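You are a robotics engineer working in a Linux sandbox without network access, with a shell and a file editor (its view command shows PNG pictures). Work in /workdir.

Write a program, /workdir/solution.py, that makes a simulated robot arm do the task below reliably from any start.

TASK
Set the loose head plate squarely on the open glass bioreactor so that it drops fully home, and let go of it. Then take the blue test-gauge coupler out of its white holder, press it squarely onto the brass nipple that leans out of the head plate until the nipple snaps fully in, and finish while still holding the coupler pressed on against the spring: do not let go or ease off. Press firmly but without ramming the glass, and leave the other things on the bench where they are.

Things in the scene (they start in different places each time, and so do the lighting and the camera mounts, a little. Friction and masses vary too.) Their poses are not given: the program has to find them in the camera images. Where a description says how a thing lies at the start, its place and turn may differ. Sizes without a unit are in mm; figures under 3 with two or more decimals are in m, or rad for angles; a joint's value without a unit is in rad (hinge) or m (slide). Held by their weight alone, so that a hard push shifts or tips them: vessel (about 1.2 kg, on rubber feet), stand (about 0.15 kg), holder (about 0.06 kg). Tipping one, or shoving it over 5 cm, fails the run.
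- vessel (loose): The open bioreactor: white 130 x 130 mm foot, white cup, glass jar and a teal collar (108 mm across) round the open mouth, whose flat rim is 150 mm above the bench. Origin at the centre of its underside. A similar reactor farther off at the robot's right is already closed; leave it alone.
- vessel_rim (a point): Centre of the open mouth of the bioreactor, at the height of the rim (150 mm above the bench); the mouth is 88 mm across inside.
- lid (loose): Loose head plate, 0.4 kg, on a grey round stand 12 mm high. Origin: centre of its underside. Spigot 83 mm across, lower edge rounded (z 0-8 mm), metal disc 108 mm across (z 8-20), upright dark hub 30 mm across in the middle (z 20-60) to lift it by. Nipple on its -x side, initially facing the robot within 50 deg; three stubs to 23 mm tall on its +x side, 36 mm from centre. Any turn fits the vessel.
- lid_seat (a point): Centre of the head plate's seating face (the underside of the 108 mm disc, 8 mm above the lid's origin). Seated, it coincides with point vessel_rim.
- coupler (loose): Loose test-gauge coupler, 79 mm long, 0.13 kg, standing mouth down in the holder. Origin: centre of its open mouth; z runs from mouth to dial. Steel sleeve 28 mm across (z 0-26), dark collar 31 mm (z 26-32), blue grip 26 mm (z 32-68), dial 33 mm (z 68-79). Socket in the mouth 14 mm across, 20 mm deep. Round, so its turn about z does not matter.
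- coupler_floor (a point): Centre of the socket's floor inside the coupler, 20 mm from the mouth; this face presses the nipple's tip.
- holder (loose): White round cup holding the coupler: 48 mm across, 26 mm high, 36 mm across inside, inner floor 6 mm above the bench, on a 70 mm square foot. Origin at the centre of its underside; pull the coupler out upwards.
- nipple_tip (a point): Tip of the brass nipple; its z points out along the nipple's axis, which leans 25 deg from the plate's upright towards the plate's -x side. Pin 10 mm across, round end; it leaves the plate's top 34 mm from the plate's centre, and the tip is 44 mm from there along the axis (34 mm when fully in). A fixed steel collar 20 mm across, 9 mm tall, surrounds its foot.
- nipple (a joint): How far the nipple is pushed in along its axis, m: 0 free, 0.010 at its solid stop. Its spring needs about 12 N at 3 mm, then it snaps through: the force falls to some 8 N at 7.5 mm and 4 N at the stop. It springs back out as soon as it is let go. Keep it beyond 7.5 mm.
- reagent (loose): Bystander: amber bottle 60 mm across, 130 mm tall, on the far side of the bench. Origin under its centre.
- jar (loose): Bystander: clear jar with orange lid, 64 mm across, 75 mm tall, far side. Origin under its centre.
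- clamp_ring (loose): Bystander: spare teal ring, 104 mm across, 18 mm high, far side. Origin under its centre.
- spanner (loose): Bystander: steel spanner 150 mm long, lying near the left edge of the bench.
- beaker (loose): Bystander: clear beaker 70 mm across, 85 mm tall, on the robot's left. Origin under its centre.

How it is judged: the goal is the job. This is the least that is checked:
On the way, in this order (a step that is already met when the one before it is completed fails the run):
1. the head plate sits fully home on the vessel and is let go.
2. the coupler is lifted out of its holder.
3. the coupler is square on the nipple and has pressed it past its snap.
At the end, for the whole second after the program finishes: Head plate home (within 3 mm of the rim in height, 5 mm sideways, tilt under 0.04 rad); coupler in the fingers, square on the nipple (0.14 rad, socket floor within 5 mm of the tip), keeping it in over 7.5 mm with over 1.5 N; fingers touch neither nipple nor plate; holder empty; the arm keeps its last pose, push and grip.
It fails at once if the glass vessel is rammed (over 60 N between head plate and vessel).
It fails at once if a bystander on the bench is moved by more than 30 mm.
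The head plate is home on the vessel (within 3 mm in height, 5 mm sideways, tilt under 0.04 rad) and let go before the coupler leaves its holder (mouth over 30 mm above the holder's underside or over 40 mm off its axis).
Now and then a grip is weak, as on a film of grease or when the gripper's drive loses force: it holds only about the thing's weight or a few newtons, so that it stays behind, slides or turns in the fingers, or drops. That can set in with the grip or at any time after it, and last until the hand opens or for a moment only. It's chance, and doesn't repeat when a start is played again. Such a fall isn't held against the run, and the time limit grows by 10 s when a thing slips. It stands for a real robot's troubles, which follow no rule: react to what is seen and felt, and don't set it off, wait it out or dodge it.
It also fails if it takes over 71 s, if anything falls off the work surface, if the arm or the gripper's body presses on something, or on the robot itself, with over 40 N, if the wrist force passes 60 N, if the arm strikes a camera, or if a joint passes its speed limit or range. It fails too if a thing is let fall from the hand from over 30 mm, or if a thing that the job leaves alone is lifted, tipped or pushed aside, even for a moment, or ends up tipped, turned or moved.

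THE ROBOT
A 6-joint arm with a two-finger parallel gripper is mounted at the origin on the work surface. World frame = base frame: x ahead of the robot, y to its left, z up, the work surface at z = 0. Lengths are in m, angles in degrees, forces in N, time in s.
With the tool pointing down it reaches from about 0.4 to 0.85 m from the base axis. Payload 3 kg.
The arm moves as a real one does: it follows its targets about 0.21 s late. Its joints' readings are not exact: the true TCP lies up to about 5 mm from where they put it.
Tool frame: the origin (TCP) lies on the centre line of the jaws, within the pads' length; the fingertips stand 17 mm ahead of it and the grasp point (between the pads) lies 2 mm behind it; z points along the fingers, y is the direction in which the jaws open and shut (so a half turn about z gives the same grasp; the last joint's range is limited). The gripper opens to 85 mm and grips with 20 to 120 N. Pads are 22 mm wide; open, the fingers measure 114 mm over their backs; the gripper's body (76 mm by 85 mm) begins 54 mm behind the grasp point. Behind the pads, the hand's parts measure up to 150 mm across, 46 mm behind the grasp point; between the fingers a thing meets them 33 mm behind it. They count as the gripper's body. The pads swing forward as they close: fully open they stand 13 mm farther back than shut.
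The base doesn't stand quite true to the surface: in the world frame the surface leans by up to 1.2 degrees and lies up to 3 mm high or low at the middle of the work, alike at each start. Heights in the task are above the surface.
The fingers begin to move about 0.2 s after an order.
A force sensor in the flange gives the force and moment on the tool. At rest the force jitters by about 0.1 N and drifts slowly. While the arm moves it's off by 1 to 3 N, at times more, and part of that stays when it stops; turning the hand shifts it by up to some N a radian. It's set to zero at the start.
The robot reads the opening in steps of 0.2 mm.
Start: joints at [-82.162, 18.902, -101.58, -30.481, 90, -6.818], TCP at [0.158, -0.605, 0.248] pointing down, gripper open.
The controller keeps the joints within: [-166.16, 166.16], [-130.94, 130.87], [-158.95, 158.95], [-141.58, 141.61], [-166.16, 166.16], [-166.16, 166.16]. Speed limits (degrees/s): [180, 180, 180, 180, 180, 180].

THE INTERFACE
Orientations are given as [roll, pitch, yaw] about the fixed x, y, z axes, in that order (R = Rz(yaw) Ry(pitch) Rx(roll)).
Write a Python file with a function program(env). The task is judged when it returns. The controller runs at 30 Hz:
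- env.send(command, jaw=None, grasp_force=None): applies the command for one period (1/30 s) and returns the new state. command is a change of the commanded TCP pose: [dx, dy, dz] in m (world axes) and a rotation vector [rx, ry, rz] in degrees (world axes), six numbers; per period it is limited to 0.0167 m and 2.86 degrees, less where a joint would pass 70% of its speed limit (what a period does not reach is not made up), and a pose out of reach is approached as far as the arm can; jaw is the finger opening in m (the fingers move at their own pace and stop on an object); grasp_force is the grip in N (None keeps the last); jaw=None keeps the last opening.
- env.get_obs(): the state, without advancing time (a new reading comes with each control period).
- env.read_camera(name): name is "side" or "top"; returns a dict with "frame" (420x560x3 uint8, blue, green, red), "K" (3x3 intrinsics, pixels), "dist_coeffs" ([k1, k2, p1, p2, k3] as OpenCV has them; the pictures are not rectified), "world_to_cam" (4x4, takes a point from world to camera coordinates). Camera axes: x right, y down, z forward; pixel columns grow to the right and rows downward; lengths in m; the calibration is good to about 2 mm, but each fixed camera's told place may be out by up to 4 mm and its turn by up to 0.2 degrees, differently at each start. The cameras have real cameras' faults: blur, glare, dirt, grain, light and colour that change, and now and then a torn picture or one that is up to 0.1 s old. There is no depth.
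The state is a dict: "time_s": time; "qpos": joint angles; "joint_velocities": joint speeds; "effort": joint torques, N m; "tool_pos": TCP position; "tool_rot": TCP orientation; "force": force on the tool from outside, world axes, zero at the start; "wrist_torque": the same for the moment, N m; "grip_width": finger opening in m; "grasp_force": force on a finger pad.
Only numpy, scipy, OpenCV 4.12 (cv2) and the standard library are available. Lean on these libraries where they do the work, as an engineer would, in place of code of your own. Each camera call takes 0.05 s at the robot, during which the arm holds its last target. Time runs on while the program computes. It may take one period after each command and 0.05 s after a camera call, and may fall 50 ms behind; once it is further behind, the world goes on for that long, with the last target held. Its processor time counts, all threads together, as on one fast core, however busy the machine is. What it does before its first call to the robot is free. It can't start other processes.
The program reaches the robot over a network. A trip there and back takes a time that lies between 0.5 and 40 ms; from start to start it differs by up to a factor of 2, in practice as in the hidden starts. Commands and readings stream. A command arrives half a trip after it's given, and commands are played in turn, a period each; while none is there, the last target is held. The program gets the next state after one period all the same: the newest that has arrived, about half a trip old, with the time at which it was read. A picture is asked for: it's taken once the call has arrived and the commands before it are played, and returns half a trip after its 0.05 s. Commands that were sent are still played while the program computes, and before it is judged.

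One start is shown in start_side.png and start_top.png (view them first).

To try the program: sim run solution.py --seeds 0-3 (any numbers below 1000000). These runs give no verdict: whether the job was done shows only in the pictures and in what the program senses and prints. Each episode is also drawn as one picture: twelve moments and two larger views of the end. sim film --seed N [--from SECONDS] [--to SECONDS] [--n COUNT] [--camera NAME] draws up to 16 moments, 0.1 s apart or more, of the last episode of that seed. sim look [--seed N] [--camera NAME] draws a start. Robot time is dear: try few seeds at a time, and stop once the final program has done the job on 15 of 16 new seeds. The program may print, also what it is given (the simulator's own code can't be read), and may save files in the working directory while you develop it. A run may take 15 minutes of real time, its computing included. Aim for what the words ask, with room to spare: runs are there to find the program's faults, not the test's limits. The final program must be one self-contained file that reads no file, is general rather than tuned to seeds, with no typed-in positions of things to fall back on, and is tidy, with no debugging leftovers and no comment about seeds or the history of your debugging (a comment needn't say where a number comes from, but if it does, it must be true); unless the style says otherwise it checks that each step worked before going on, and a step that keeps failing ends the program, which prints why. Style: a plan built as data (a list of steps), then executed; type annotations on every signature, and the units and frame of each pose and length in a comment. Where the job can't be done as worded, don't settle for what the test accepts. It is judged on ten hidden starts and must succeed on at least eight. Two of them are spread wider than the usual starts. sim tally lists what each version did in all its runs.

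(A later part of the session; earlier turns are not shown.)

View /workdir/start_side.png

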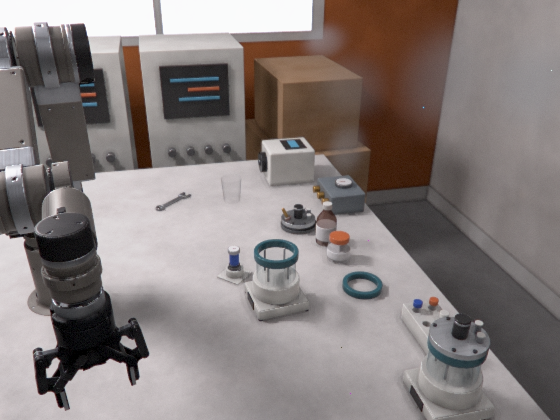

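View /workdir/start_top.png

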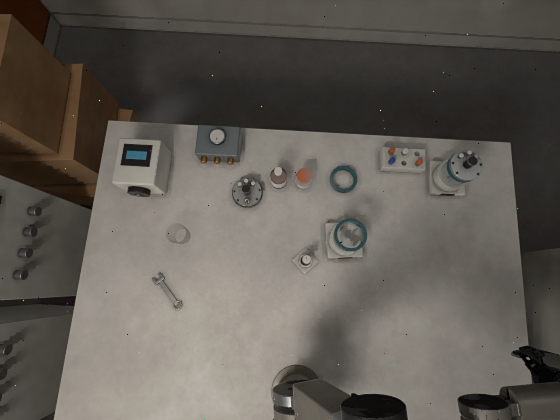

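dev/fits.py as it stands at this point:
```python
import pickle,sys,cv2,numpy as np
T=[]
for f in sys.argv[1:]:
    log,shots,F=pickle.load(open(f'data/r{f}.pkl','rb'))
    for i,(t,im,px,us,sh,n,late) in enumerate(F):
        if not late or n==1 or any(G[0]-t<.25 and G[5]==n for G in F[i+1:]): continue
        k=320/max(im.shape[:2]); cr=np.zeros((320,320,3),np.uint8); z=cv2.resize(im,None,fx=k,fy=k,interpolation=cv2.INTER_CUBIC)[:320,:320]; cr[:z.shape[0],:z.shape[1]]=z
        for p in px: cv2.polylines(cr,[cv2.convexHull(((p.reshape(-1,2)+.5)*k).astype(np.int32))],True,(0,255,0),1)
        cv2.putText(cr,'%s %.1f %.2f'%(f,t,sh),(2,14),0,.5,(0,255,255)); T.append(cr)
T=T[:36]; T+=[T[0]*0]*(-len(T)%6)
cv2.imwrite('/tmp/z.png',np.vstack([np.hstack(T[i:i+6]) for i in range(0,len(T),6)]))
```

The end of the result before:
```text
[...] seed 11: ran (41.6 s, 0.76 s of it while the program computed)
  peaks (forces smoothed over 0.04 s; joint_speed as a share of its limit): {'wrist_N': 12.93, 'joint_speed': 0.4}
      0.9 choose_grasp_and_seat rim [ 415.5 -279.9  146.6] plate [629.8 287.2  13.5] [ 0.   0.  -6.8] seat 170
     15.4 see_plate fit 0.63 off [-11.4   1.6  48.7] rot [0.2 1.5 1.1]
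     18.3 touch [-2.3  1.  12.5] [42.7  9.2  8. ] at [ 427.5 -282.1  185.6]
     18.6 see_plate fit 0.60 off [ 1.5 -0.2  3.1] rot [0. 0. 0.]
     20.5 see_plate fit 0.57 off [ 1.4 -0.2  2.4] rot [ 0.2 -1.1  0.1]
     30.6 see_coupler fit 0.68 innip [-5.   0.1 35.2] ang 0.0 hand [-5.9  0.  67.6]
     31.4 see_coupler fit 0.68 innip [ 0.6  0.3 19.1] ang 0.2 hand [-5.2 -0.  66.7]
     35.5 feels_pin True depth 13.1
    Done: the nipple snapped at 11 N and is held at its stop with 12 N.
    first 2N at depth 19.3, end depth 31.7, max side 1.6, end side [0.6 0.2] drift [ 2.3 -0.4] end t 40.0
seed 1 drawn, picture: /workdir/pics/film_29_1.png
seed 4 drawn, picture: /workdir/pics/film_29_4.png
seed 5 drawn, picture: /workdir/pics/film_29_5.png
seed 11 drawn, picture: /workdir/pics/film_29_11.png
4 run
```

```bash
cd /workdir; python3 dev/fits.py 1 4 5 11; cat > dev/tr.py <<'E'
import pickle,numpy as np,sys
np.set_printoptions(precision=2,suppress=True,linewidth=200)
log=pickle.load(open(f'data/r{sys.argv[1]}.pkl','rb'))[0]
c=np.cumsum([l[0][:3] for l in log],0)+log[0][2]['tool_pos']
for k,(_,j,o) in enumerate(log):
    t=o['time_s']
    if float(sys.argv[2])<t<float(sys.argv[3]) and k%int(sys.argv[4])==0: print('%.2f'%t,(c[k]*1e3).round(1),(o['tool_pos']*1e3).round(1),o['force'].round(1),o['wrist_torque'],round(o['grip_width']*1e3,1),round(o['grasp_force']))
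E
python3 dev/tr.py 4 14.3 15.4 1; python3 dev/tr.py 1 35.5 46 5;  python3 dev/tr.py 1 6.5 12 5
```

View /tmp/z.png

```text
14.33 [ 521.9 -280.3  194.8] [ 521.8 -280.5  196.5] [ 4.2 -1.7 -4. ] [-0.04 -0.12  0.03] 28.1 81
14.37 [ 521.9 -280.3  194.5] [ 521.8 -280.5  196.4] [ 4.4 -1.8 -3.3] [-0.04 -0.12  0.03] 28.1 81
14.40 [ 521.9 -280.3  194.2] [ 521.8 -280.5  196.3] [ 4.4 -1.8 -3.8] [-0.04 -0.11  0.04] 28.1 81
14.43 [ 521.9 -280.3  193.8] [ 521.8 -280.5  196.2] [ 4.3 -1.7 -3.4] [-0.04 -0.13  0.04] 28.1 81
14.47 [ 521.9 -280.3  193.5] [ 521.8 -280.5  195.9] [ 4.2 -1.8 -3.3] [-0.04 -0.12  0.03] 28.1 81
14.50 [ 521.9 -280.3  193.2] [ 521.8 -280.5  195.7] [ 4.  -1.7 -3.2] [-0.03 -0.12  0.02] 28.1 81
14.53 [ 521.9 -280.3  192.8] [ 521.8 -280.5  195.4] [ 4.3 -1.6 -2.9] [-0.04 -0.11  0.03] 28.1 81
14.57 [ 521.9 -280.3  192.5] [ 521.8 -280.5  195.1] [ 4.2 -1.8 -3.5] [-0.04 -0.12  0.03] 28.1 81
14.60 [ 521.9 -280.3  192.2] [ 521.8 -280.5  194.8] [ 4.1 -1.9 -3.5] [-0.05 -0.12  0.03] 28.1 81
14.63 [ 521.9 -280.3  191.8] [ 521.8 -280.5  194.5] [ 4.1 -1.3 -2.4] [ 0.01 -0.12  0.03] 28.1 81
14.67 [ 521.9 -280.3  191.5] [ 521.9 -280.6  194.4] [ 3.9 -1.  -0.7] [ 0.13 -0.06  0.05] 28.1 81
14.70 [ 521.9 -280.3  191.2] [ 522.  -280.6  194.2] [ 3.1 -1.3  0.8] [0.19 0.01 0.06] 28.1 82
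14.73 [ 521.9 -280.3  190.8] [ 522.1 -280.7  194.1] [ 2.9 -1.   2.4] [0.27 0.07 0.08] 28.1 82
14.77 [ 521.9 -280.3  190.5] [ 522.2 -280.8  193.9] [ 2.7 -1.5  4.1] [0.37 0.14 0.1 ] 28.1 82
14.80 [ 521.9 -280.3  191.5] [ 522.1 -280.8  193.6] [ 4.7 -5.4 -3. ] [-0.77 -0.18 -0.01] 28.1 81
14.83 [ 521.9 -280.3  191.5] [ 522.  -280.7  192.9] [ 3.3 -6.4 -2.7] [-1.04  0.03 -0.  ] 28.1 81
14.87 [ 521.9 -280.3  191.5] [ 521.9 -280.6  192.4] [ 3.7 -6.4 -3.2] [-1.08  0.01 -0.  ] 28.1 81
14.90 [ 521.9 -280.3  191.5] [ 521.8 -280.6  192.2] [ 3.6 -6.4 -3.3] [-1.09 -0.01 -0.  ] 28.1 81
14.93 [ 521.9 -280.3  191.5] [ 521.8 -280.6  192.1] [ 3.6 -6.3 -3. ] [-1.08 -0.01 -0.  ] 28.1 81
14.97 [ 521.9 -280.3  191.5] [ 521.8 -280.6  192.1] [ 3.5 -6.5 -2.7] [-1.07  0.01  0.  ] 28.1 81
15.00 [ 521.9 -280.3  191.5] [ 521.8 -280.6  192.1] [ 3.5 -6.7 -3. ] [-1.09  0.01  0.  ] 28.1 81
15.03 [ 521.9 -280.3  191.5] [ 521.8 -280.6  192.1] [ 3.5 -6.2 -2.7] [-1.08  0.    0.01] 28.1 81
15.07 [ 521.9 -280.3  191.5] [ 521.8 -280.6  192.1] [ 3.6 -6.7 -2.8] [-1.08  0.01  0.  ] 28.1 81
15.10 [ 521.9 -280.3  191.5] [ 521.8 -280.6  192.1] [ 3.6 -6.7 -2.7] [-1.08 -0.    0.  ] 28.1 81
15.13 [ 521.9 -280.3  191.5] [ 521.8 -280.6  192.1] [ 3.8 -6.7 -3. ] [-1.09 -0.01  0.01] 28.1 81
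35.51 [ 552.7 -175.   268.4] [ 552.7 -175.4  269.4] [ 3.5  7.1 -3.6] [ 0.1  -0.44  0.1 ] 30.1 79
35.67 [ 552.7 -175.   268.4] [ 552.6 -175.3  269.1] [ 3.3  7.4 -3.7] [ 0.1  -0.43  0.11] 30.1 79
35.84 [ 551.6 -175.   266.1] [ 552.5 -175.3  268.8] [ 3.6  7.7 -3.9] [ 0.1  -0.43  0.1 ] 30.1 79
36.01 [ 550.5 -175.   263.8] [ 551.8 -175.   267.2] [ 2.9  7.3 -3.8] [ 0.1  -0.44  0.1 ] 30.1 79
36.17 [ 549.5 -175.   261.6] [ 550.8 -175.3  265.1] [ 3.4  7.2 -3.8] [ 0.09 -0.43  0.1 ] 30.1 79
36.34 [ 548.4 -175.   259.3] [ 549.7 -175.4  262.9] [ 3.6  7.1 -2.9] [ 0.06 -0.29  0.13] 30.2 79
36.51 [ 547.5 -175.   257.5] [ 548.6 -175.3  260.6] [ 2.9  6.8 -3.3] [ 0.04 -0.19  0.13] 30.1 79
36.67 [ 546.5 -175.1  255.7] [ 547.7 -175.2  258.6] [ 3.1  6.8 -3.1] [ 0.05 -0.23  0.13] 30.1 79
36.84 [ 545.4 -175.1  253.7] [ 546.7 -175.3  256.8] [ 2.9  7.2 -3.6] [ 0.1  -0.27  0.09] 30.1 79
37.01 [ 544.4 -175.1  251.6] [ 545.7 -175.3  254.9] [ 3.   7.  -2.7] [ 0.09 -0.29  0.1 ] 30.1 79
37.17 [ 543.4 -175.1  249.5] [ 544.7 -175.3  252.8] [ 3.5  7.6 -3.4] [ 0.08 -0.3   0.12] 30.1 79
37.34 [ 542.3 -175.1  247.4] [ 543.6 -175.3  250.7] [ 3.6  8.1 -3.7] [ 0.11 -0.32  0.11] 30.1 79
37.51 [ 541.3 -175.1  245.2] [ 542.6 -175.4  248.6] [ 3.7  7.3 -3.2] [ 0.12 -0.32  0.1 ] 30.1 79
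37.67 [ 540.2 -175.1  242.9] [ 541.6 -175.3  246.5] [ 4.4  7.8 -1.3] [ 0.14 -0.27  0.09] 30.2 79
37.84 [ 542.6 -175.1  248.1] [ 541.2 -175.4  245.2] [6.  8.  4.3] [ 0.22 -0.11  0.06] 30.2 80
38.01 [ 544.3 -175.1  251.6] [ 541.7 -175.6  246.2] [ 4.4  8.2 -0.5] [ 0.28 -0.17  0.03] 30.2 79
38.17 [ 544.2 -175.3  251.6] [ 542.7 -176.1  251.1] [ 2.9  7.6 -3.6] [ 0.11 -0.36  0.11] 30.1 79
38.34 [ 543.7 -176.3  251.8] [ 543.5 -176.4  253.4] [ 3.6  6.9 -4.5] [ 0.11 -0.37  0.1 ] 30.1 79
38.51 [ 543.3 -177.4  252. ] [ 543.7 -176.4  254. ] [ 3.7  7.  -4.4] [ 0.12 -0.36  0.09] 30.1 79
38.67 [ 542.8 -178.5  252.3] [ 543.6 -176.4  253. ] [ 3.6  7.6 -4.2] [ 0.11 -0.36  0.1 ] 30.1 79
38.84 [ 542.4 -179.5  252.5] [ 543.2 -177.4  252.9] [ 3.3  7.6 -4.1] [ 0.21 -0.38  0.06] 30.1 79
39.01 [ 541.9 -180.6  252.7] [ 542.6 -179.   252.9] [ 3.4  8.6 -3.8] [ 0.25 -0.42  0.03] 30.1 79
39.17 [ 543.7 -176.5  251.9] [ 542.2 -180.2  253. ] [ 3.6  8.6 -3.8] [ 0.23 -0.41  0.05] 30.1 79
39.34 [ 543.4 -176.1  250.9] [ 542.2 -180.2  253. ] [ 3.8  8.7 -4. ] [ 0.24 -0.42  0.04] 30.1 79
39.51 [ 542.9 -176.1  249.8] [ 542.2 -180.1  252.9] [ 3.7  8.3 -3.9] [ 0.25 -0.42  0.04] 30.1 79
39.67 [ 542.3 -176.   248.6] [ 542.6 -179.   253. ] [ 3.4  7.8 -3.8] [ 0.1  -0.43  0.11] 30.1 79
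39.84 [ 541.8 -176.   247.4] [ 542.3 -177.7  250.7] [ 2.9  7.5 -4. ] [ 0.06 -0.35  0.13] 30.1 79
40.01 [ 541.2 -176.1  246.3] [ 541.7 -177.   248.5] [ 2.7  6.4 -4. ] [-0.05 -0.28  0.17] 30.1 79
40.17 [ 540.6 -176.1  245.2] [ 541.3 -176.5  246.7] [ 3.6  7.1 -1.3] [-0.03 -0.25  0.16] 30.1 79
40.34 [ 540.1 -176.2  244.4] [ 541.1 -176.4  245.6] [5.1 6.7 3.7] [-0.06 -0.05  0.18] 30.2 80
40.51 [ 539.5 -176.4  244. ] [ 540.9 -176.3  244.5] [6.  6.4 6.2] [-0.16  0.04  0.23] 30.2 80
40.67 [ 538.9 -176.6  243.7] [ 540.4 -176.2  243.4] [6.  6.1 7.6] [-0.12  0.13  0.21] 30.2 80
40.84 [ 538.3 -176.8  243.6] [ 540.  -176.   242.5] [6.1 6.6 7.4] [-0.16  0.15  0.24] 30.2 80
41.01 [ 537.6 -177.   243.4] [ 539.4 -175.7  241.5] [6.4 6.3 6.8] [-0.2   0.15  0.25] 30.2 80
41.17 [ 537.  -177.3  243.3] [ 538.8 -175.5  240.5] [6.  5.5 5.6] [-0.23  0.11  0.26] 30.2 80
41.34 [ 536.5 -177.6  243.1] [ 538.3 -175.3  240.6] [6.2 6.2 6. ] [-0.15  0.05  0.22] 30.2 80
41.51 [ 535.9 -177.8  242.7] [ 537.9 -175.1  240.3] [5.7 6.4 5.4] [-0.13  0.03  0.22] 30.2 80
41.67 [ 535.3 -178.   242.4] [ 537.4 -174.9  240. ] [5.5 6.4 4.9] [-0.13 -0.    0.22] 30.2 80
41.84 [ 534.7 -178.2  242. ] [ 536.9 -174.7  239.5] [5.4 6.  4. ] [-0.16 -0.03  0.22] 30.2 80
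42.01 [ 534.3 -178.5  241.7] [ 536.4 -174.5  239. ] [5.4 6.3 3.5] [-0.16 -0.08  0.23] 30.2 80
42.17 [ 533.9 -178.7  241.4] [ 536.  -174.3  238.6] [5.3 6.  2.8] [-0.16 -0.12  0.23] 30.2 80
42.34 [ 533.4 -178.8  241. ] [ 535.4 -174.5  239.2] [6.  8.2 3.3] [ 0.25 -0.15  0.03] 30.2 80
42.51 [ 533.  -178.7  240.7] [ 534.9 -175.4  239.8] [5.9 8.6 4.1] [ 0.29 -0.03  0.02] 30.2 80
42.67 [ 532.5 -178.6  240.4] [ 534.4 -175.5  239.5] [5.3 8.  3.1] [ 0.2  -0.11  0.07] 30.2 80
42.84 [ 532.1 -178.5  240. ] [ 533.9 -175.4  239.1] [5.5 7.1 2.4] [ 0.06 -0.16  0.13] 30.2 80
43.01 [ 531.6 -178.6  239.4] [ 533.2 -175.5  238.7] [5.2 7.7 1.7] [ 0.19 -0.21  0.06] 30.2 80
43.17 [ 531.3 -178.4  239. ] [ 532.4 -176.8  239.2] [5.9 9.4 2.5] [ 0.35 -0.31 -0.01] 30.2 80
43.34 [ 530.9 -178.2  238.4] [ 531.7 -177.6  239.3] [6.  8.7 1.8] [ 0.29 -0.4   0.03] 30.2 80
43.51 [ 530.6 -178.1  237.8] [ 531.  -178.2  238.9] [6.4 9.  1.4] [ 0.31 -0.45  0.01] 30.1 80
43.67 [ 530.4 -178.   237.2] [ 530.6 -178.2  238.4] [6.  8.6 0.1] [ 0.34 -0.51 -0.01] 30.1 79
43.84 [ 530.2 -177.8  236.6] [ 530.4 -178.2  237.9] [6.6 9.  0.8] [ 0.38 -0.48 -0.01] 30.1 80
44.01 [ 529.9 -177.6  236.1] [ 530.4 -178.2  237.7] [7.5 8.4 4.4] [ 0.41 -0.37 -0.04] 30.2 80
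44.17 [ 529.7 -177.3  235.8] [ 530.4 -178.2  237.6] [8.1 8.9 7. ] [ 0.43 -0.3  -0.04] 30.2 80
44.34 [ 529.6 -177.   235.9] [ 530.3 -178.2  237.5] [9.  8.4 8.3] [ 0.38 -0.26 -0.02] 30.2 80
44.51 [ 529.5 -176.8  236. ] [ 530.1 -178.1  237.6] [8.9 8.2 8.5] [ 0.27 -0.29  0.03] 30.2 80
44.67 [ 529.4 -176.8  236.1] [ 530.  -178.   237.6] [9.1 7.5 7.4] [ 0.18 -0.34  0.06] 30.2 80
44.84 [ 529.4 -176.7  236.1] [ 529.9 -178.   237.7] [8.9 7.4 7. ] [ 0.14 -0.37  0.09] 30.2 80
45.01 [ 529.4 -176.7  236.1] [ 529.9 -178.   237.7] [8.8 7.2 6.9] [ 0.12 -0.38  0.09] 30.2 80
45.17 [ 529.4 -176.7  236.1] [ 529.9 -178.   237.7] [8.5 7.  7.3] [ 0.11 -0.38  0.09] 30.2 80
45.34 [ 529.4 -176.7  236.1] [ 529.9 -178.   237.7] [8.7 7.  7.2] [ 0.12 -0.38  0.09] 30.2 80
6.65 [592.3 227.8  65.6] [592.4 227.6  66.5] [1.8 8.9 0.4] [ 0.05 -0.02  0.15] 62.0 0
6.82 [592.3 227.8  63.6] [592.3 227.6  66.1] [1.8 9.  0.2] [ 0.05 -0.02  0.15] 62.0 0
6.98 [592.3 227.8  61.6] [592.2 227.5  64.7] [1.8 8.8 0.3] [ 0.04 -0.03  0.14] 62.0 0
7.15 [592.3 227.8  59.6] [592.2 227.5  62.7] [1.4 8.9 0.7] [ 0.05 -0.01  0.14] 62.0 0
7.32 [592.3 227.8  57.6] [592.2 227.5  60.8] [1.1 8.2 0.9] [ 0.05 -0.03  0.14] 62.0 0
7.48 [592.3 227.8  55.6] [592.1 227.5  58.7] [1.1 8.8 0.6] [ 0.05 -0.01  0.14] 62.0 0
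7.65 [592.3 227.8  53.6] [592.  227.5  56.6] [1.6 8.3 0.5] [ 0.06 -0.01  0.14] 62.0 0
7.82 [592.3 227.8  53.2] [592.  227.5  54.7] [1.3 8.6 1.3] [ 0.04 -0.03  0.14] 62.0 0
7.98 [592.3 227.8  53.2] [591.9 227.5  53.8] [1.6 8.2 0.7] [ 0.05 -0.03  0.14] 62.0 0
8.15 [592.3 227.8  53.2] [591.9 227.4  53.6] [1.7 8.5 0.8] [ 0.05 -0.04  0.14] 56.1 0
8.32 [592.3 227.8  53.2] [592.  227.4  53.6] [1.6 7.8 1.9] [-0.04 -0.07  0.13] 37.6 0
8.48 [592.3 227.8  53.2] [592.  227.2  53.6] [1.8 7.9 1.2] [-0.11 -0.05  0.14] 30.1 0
8.65 [592.3 227.8  53.2] [592.3 227.3  53.8] [-0.8  7.8  8. ] [0.01 0.42 0.14] 28.4 78
8.82 [592.3 227.8  53.2] [592.2 227.3  53.8] [ 1.3  8.5 -1.4] [ 0.11 -0.03  0.14] 29.2 35
8.98 [592.3 227.8  53.2] [592.  227.9  53.8] [ 1.2  8.6 -2. ] [ 0.04 -0.03  0.14] 29.2 30
9.15 [592.3 227.8  53.2] [591.9 228.   53.8] [1.6 8.5 0.4] [ 0.06 -0.02  0.14] 40.1 0
9.32 [592.3 227.8  53.2] [591.9 228.1  53.8] [1.2 8.6 0.2] [ 0.05 -0.02  0.15] 45.9 0
9.48 [592.3 227.8  53.2] [591.9 228.1  53.8] [1.4 8.7 0.5] [ 0.05 -0.02  0.15] 45.9 0
9.65 [592.3 227.8  53.2] [591.9 228.1  53.8] [1.5 8.4 0.3] [ 0.05 -0.03  0.14] 43.6 0
9.82 [592.3 227.8  53.2] [591.9 228.1  53.8] [1.4 8.6 0.3] [ 0.04 -0.02  0.15] 36.1 0
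9.98 [592.3 227.8  53.2] [592.  228.1  53.9] [-0.6  8.1  9.7] [-0.07  0.36  0.14] 29.1 39
10.15 [592.3 227.8  53.2] [592.  228.1  54. ] [-2.8  7.3 22.2] [-0.1   0.68  0.14] 28.4 77
10.32 [592.3 227.8  53.2] [592.  228.1  54. ] [-2.8  7.1 22.3] [-0.1   0.68  0.14] 28.4 77
10.48 [592.3 227.8  58.8] [592.  228.1  54. ] [-3.   7.3 22.4] [-0.1   0.68  0.14] 28.4 77
10.65 [592.3 227.8  72.1] [591.1 227.9  54.2] [ 1.7  8.6 -3.6] [ 0.08 -0.08  0.15] 28.4 79
10.82 [592.3 227.8  84.5] [591.  227.9  65.4] [ 0.9  9.7 -4.1] [ 0.06 -0.02  0.15] 28.4 79
10.98 [592.3 227.8  88.2] [591.2 227.9  79. ] [ 1.6  8.5 -2.9] [ 0.05 -0.02  0.16] 28.4 79
11.15 [592.3 227.8  88.2] [591.  227.9  85.6] [ 1.6  8.5 -4.2] [ 0.05 -0.01  0.14] 28.4 79
11.32 [592.3 227.8 101.5] [590.8 227.8  87.7] [ 1.6  9.2 -4. ] [ 0.06 -0.02  0.14] 28.4 79
11.48 [592.3 227.8 137. ] [591.4 227.9  98.9] [ 1.5  8.7 -5.2] [ 0.05 -0.02  0.14] 28.4 79
11.65 [592.3 227.8 183.1] [592.  228.1 127.8] [ 1.2  7.6 -4.5] [ 0.05 -0.01  0.14] 28.4 79
11.82 [592.3 227.8 224.6] [592.7 228.3 169. ] [ 2.   9.3 -3.5] [ 0.05 -0.01  0.15] 28.4 79
11.98 [592.3 227.8 247.8] [592.8 228.3 210.3] [ 2.1  7.  -3.4] [ 0.06 -0.01  0.15] 28.4 79
```

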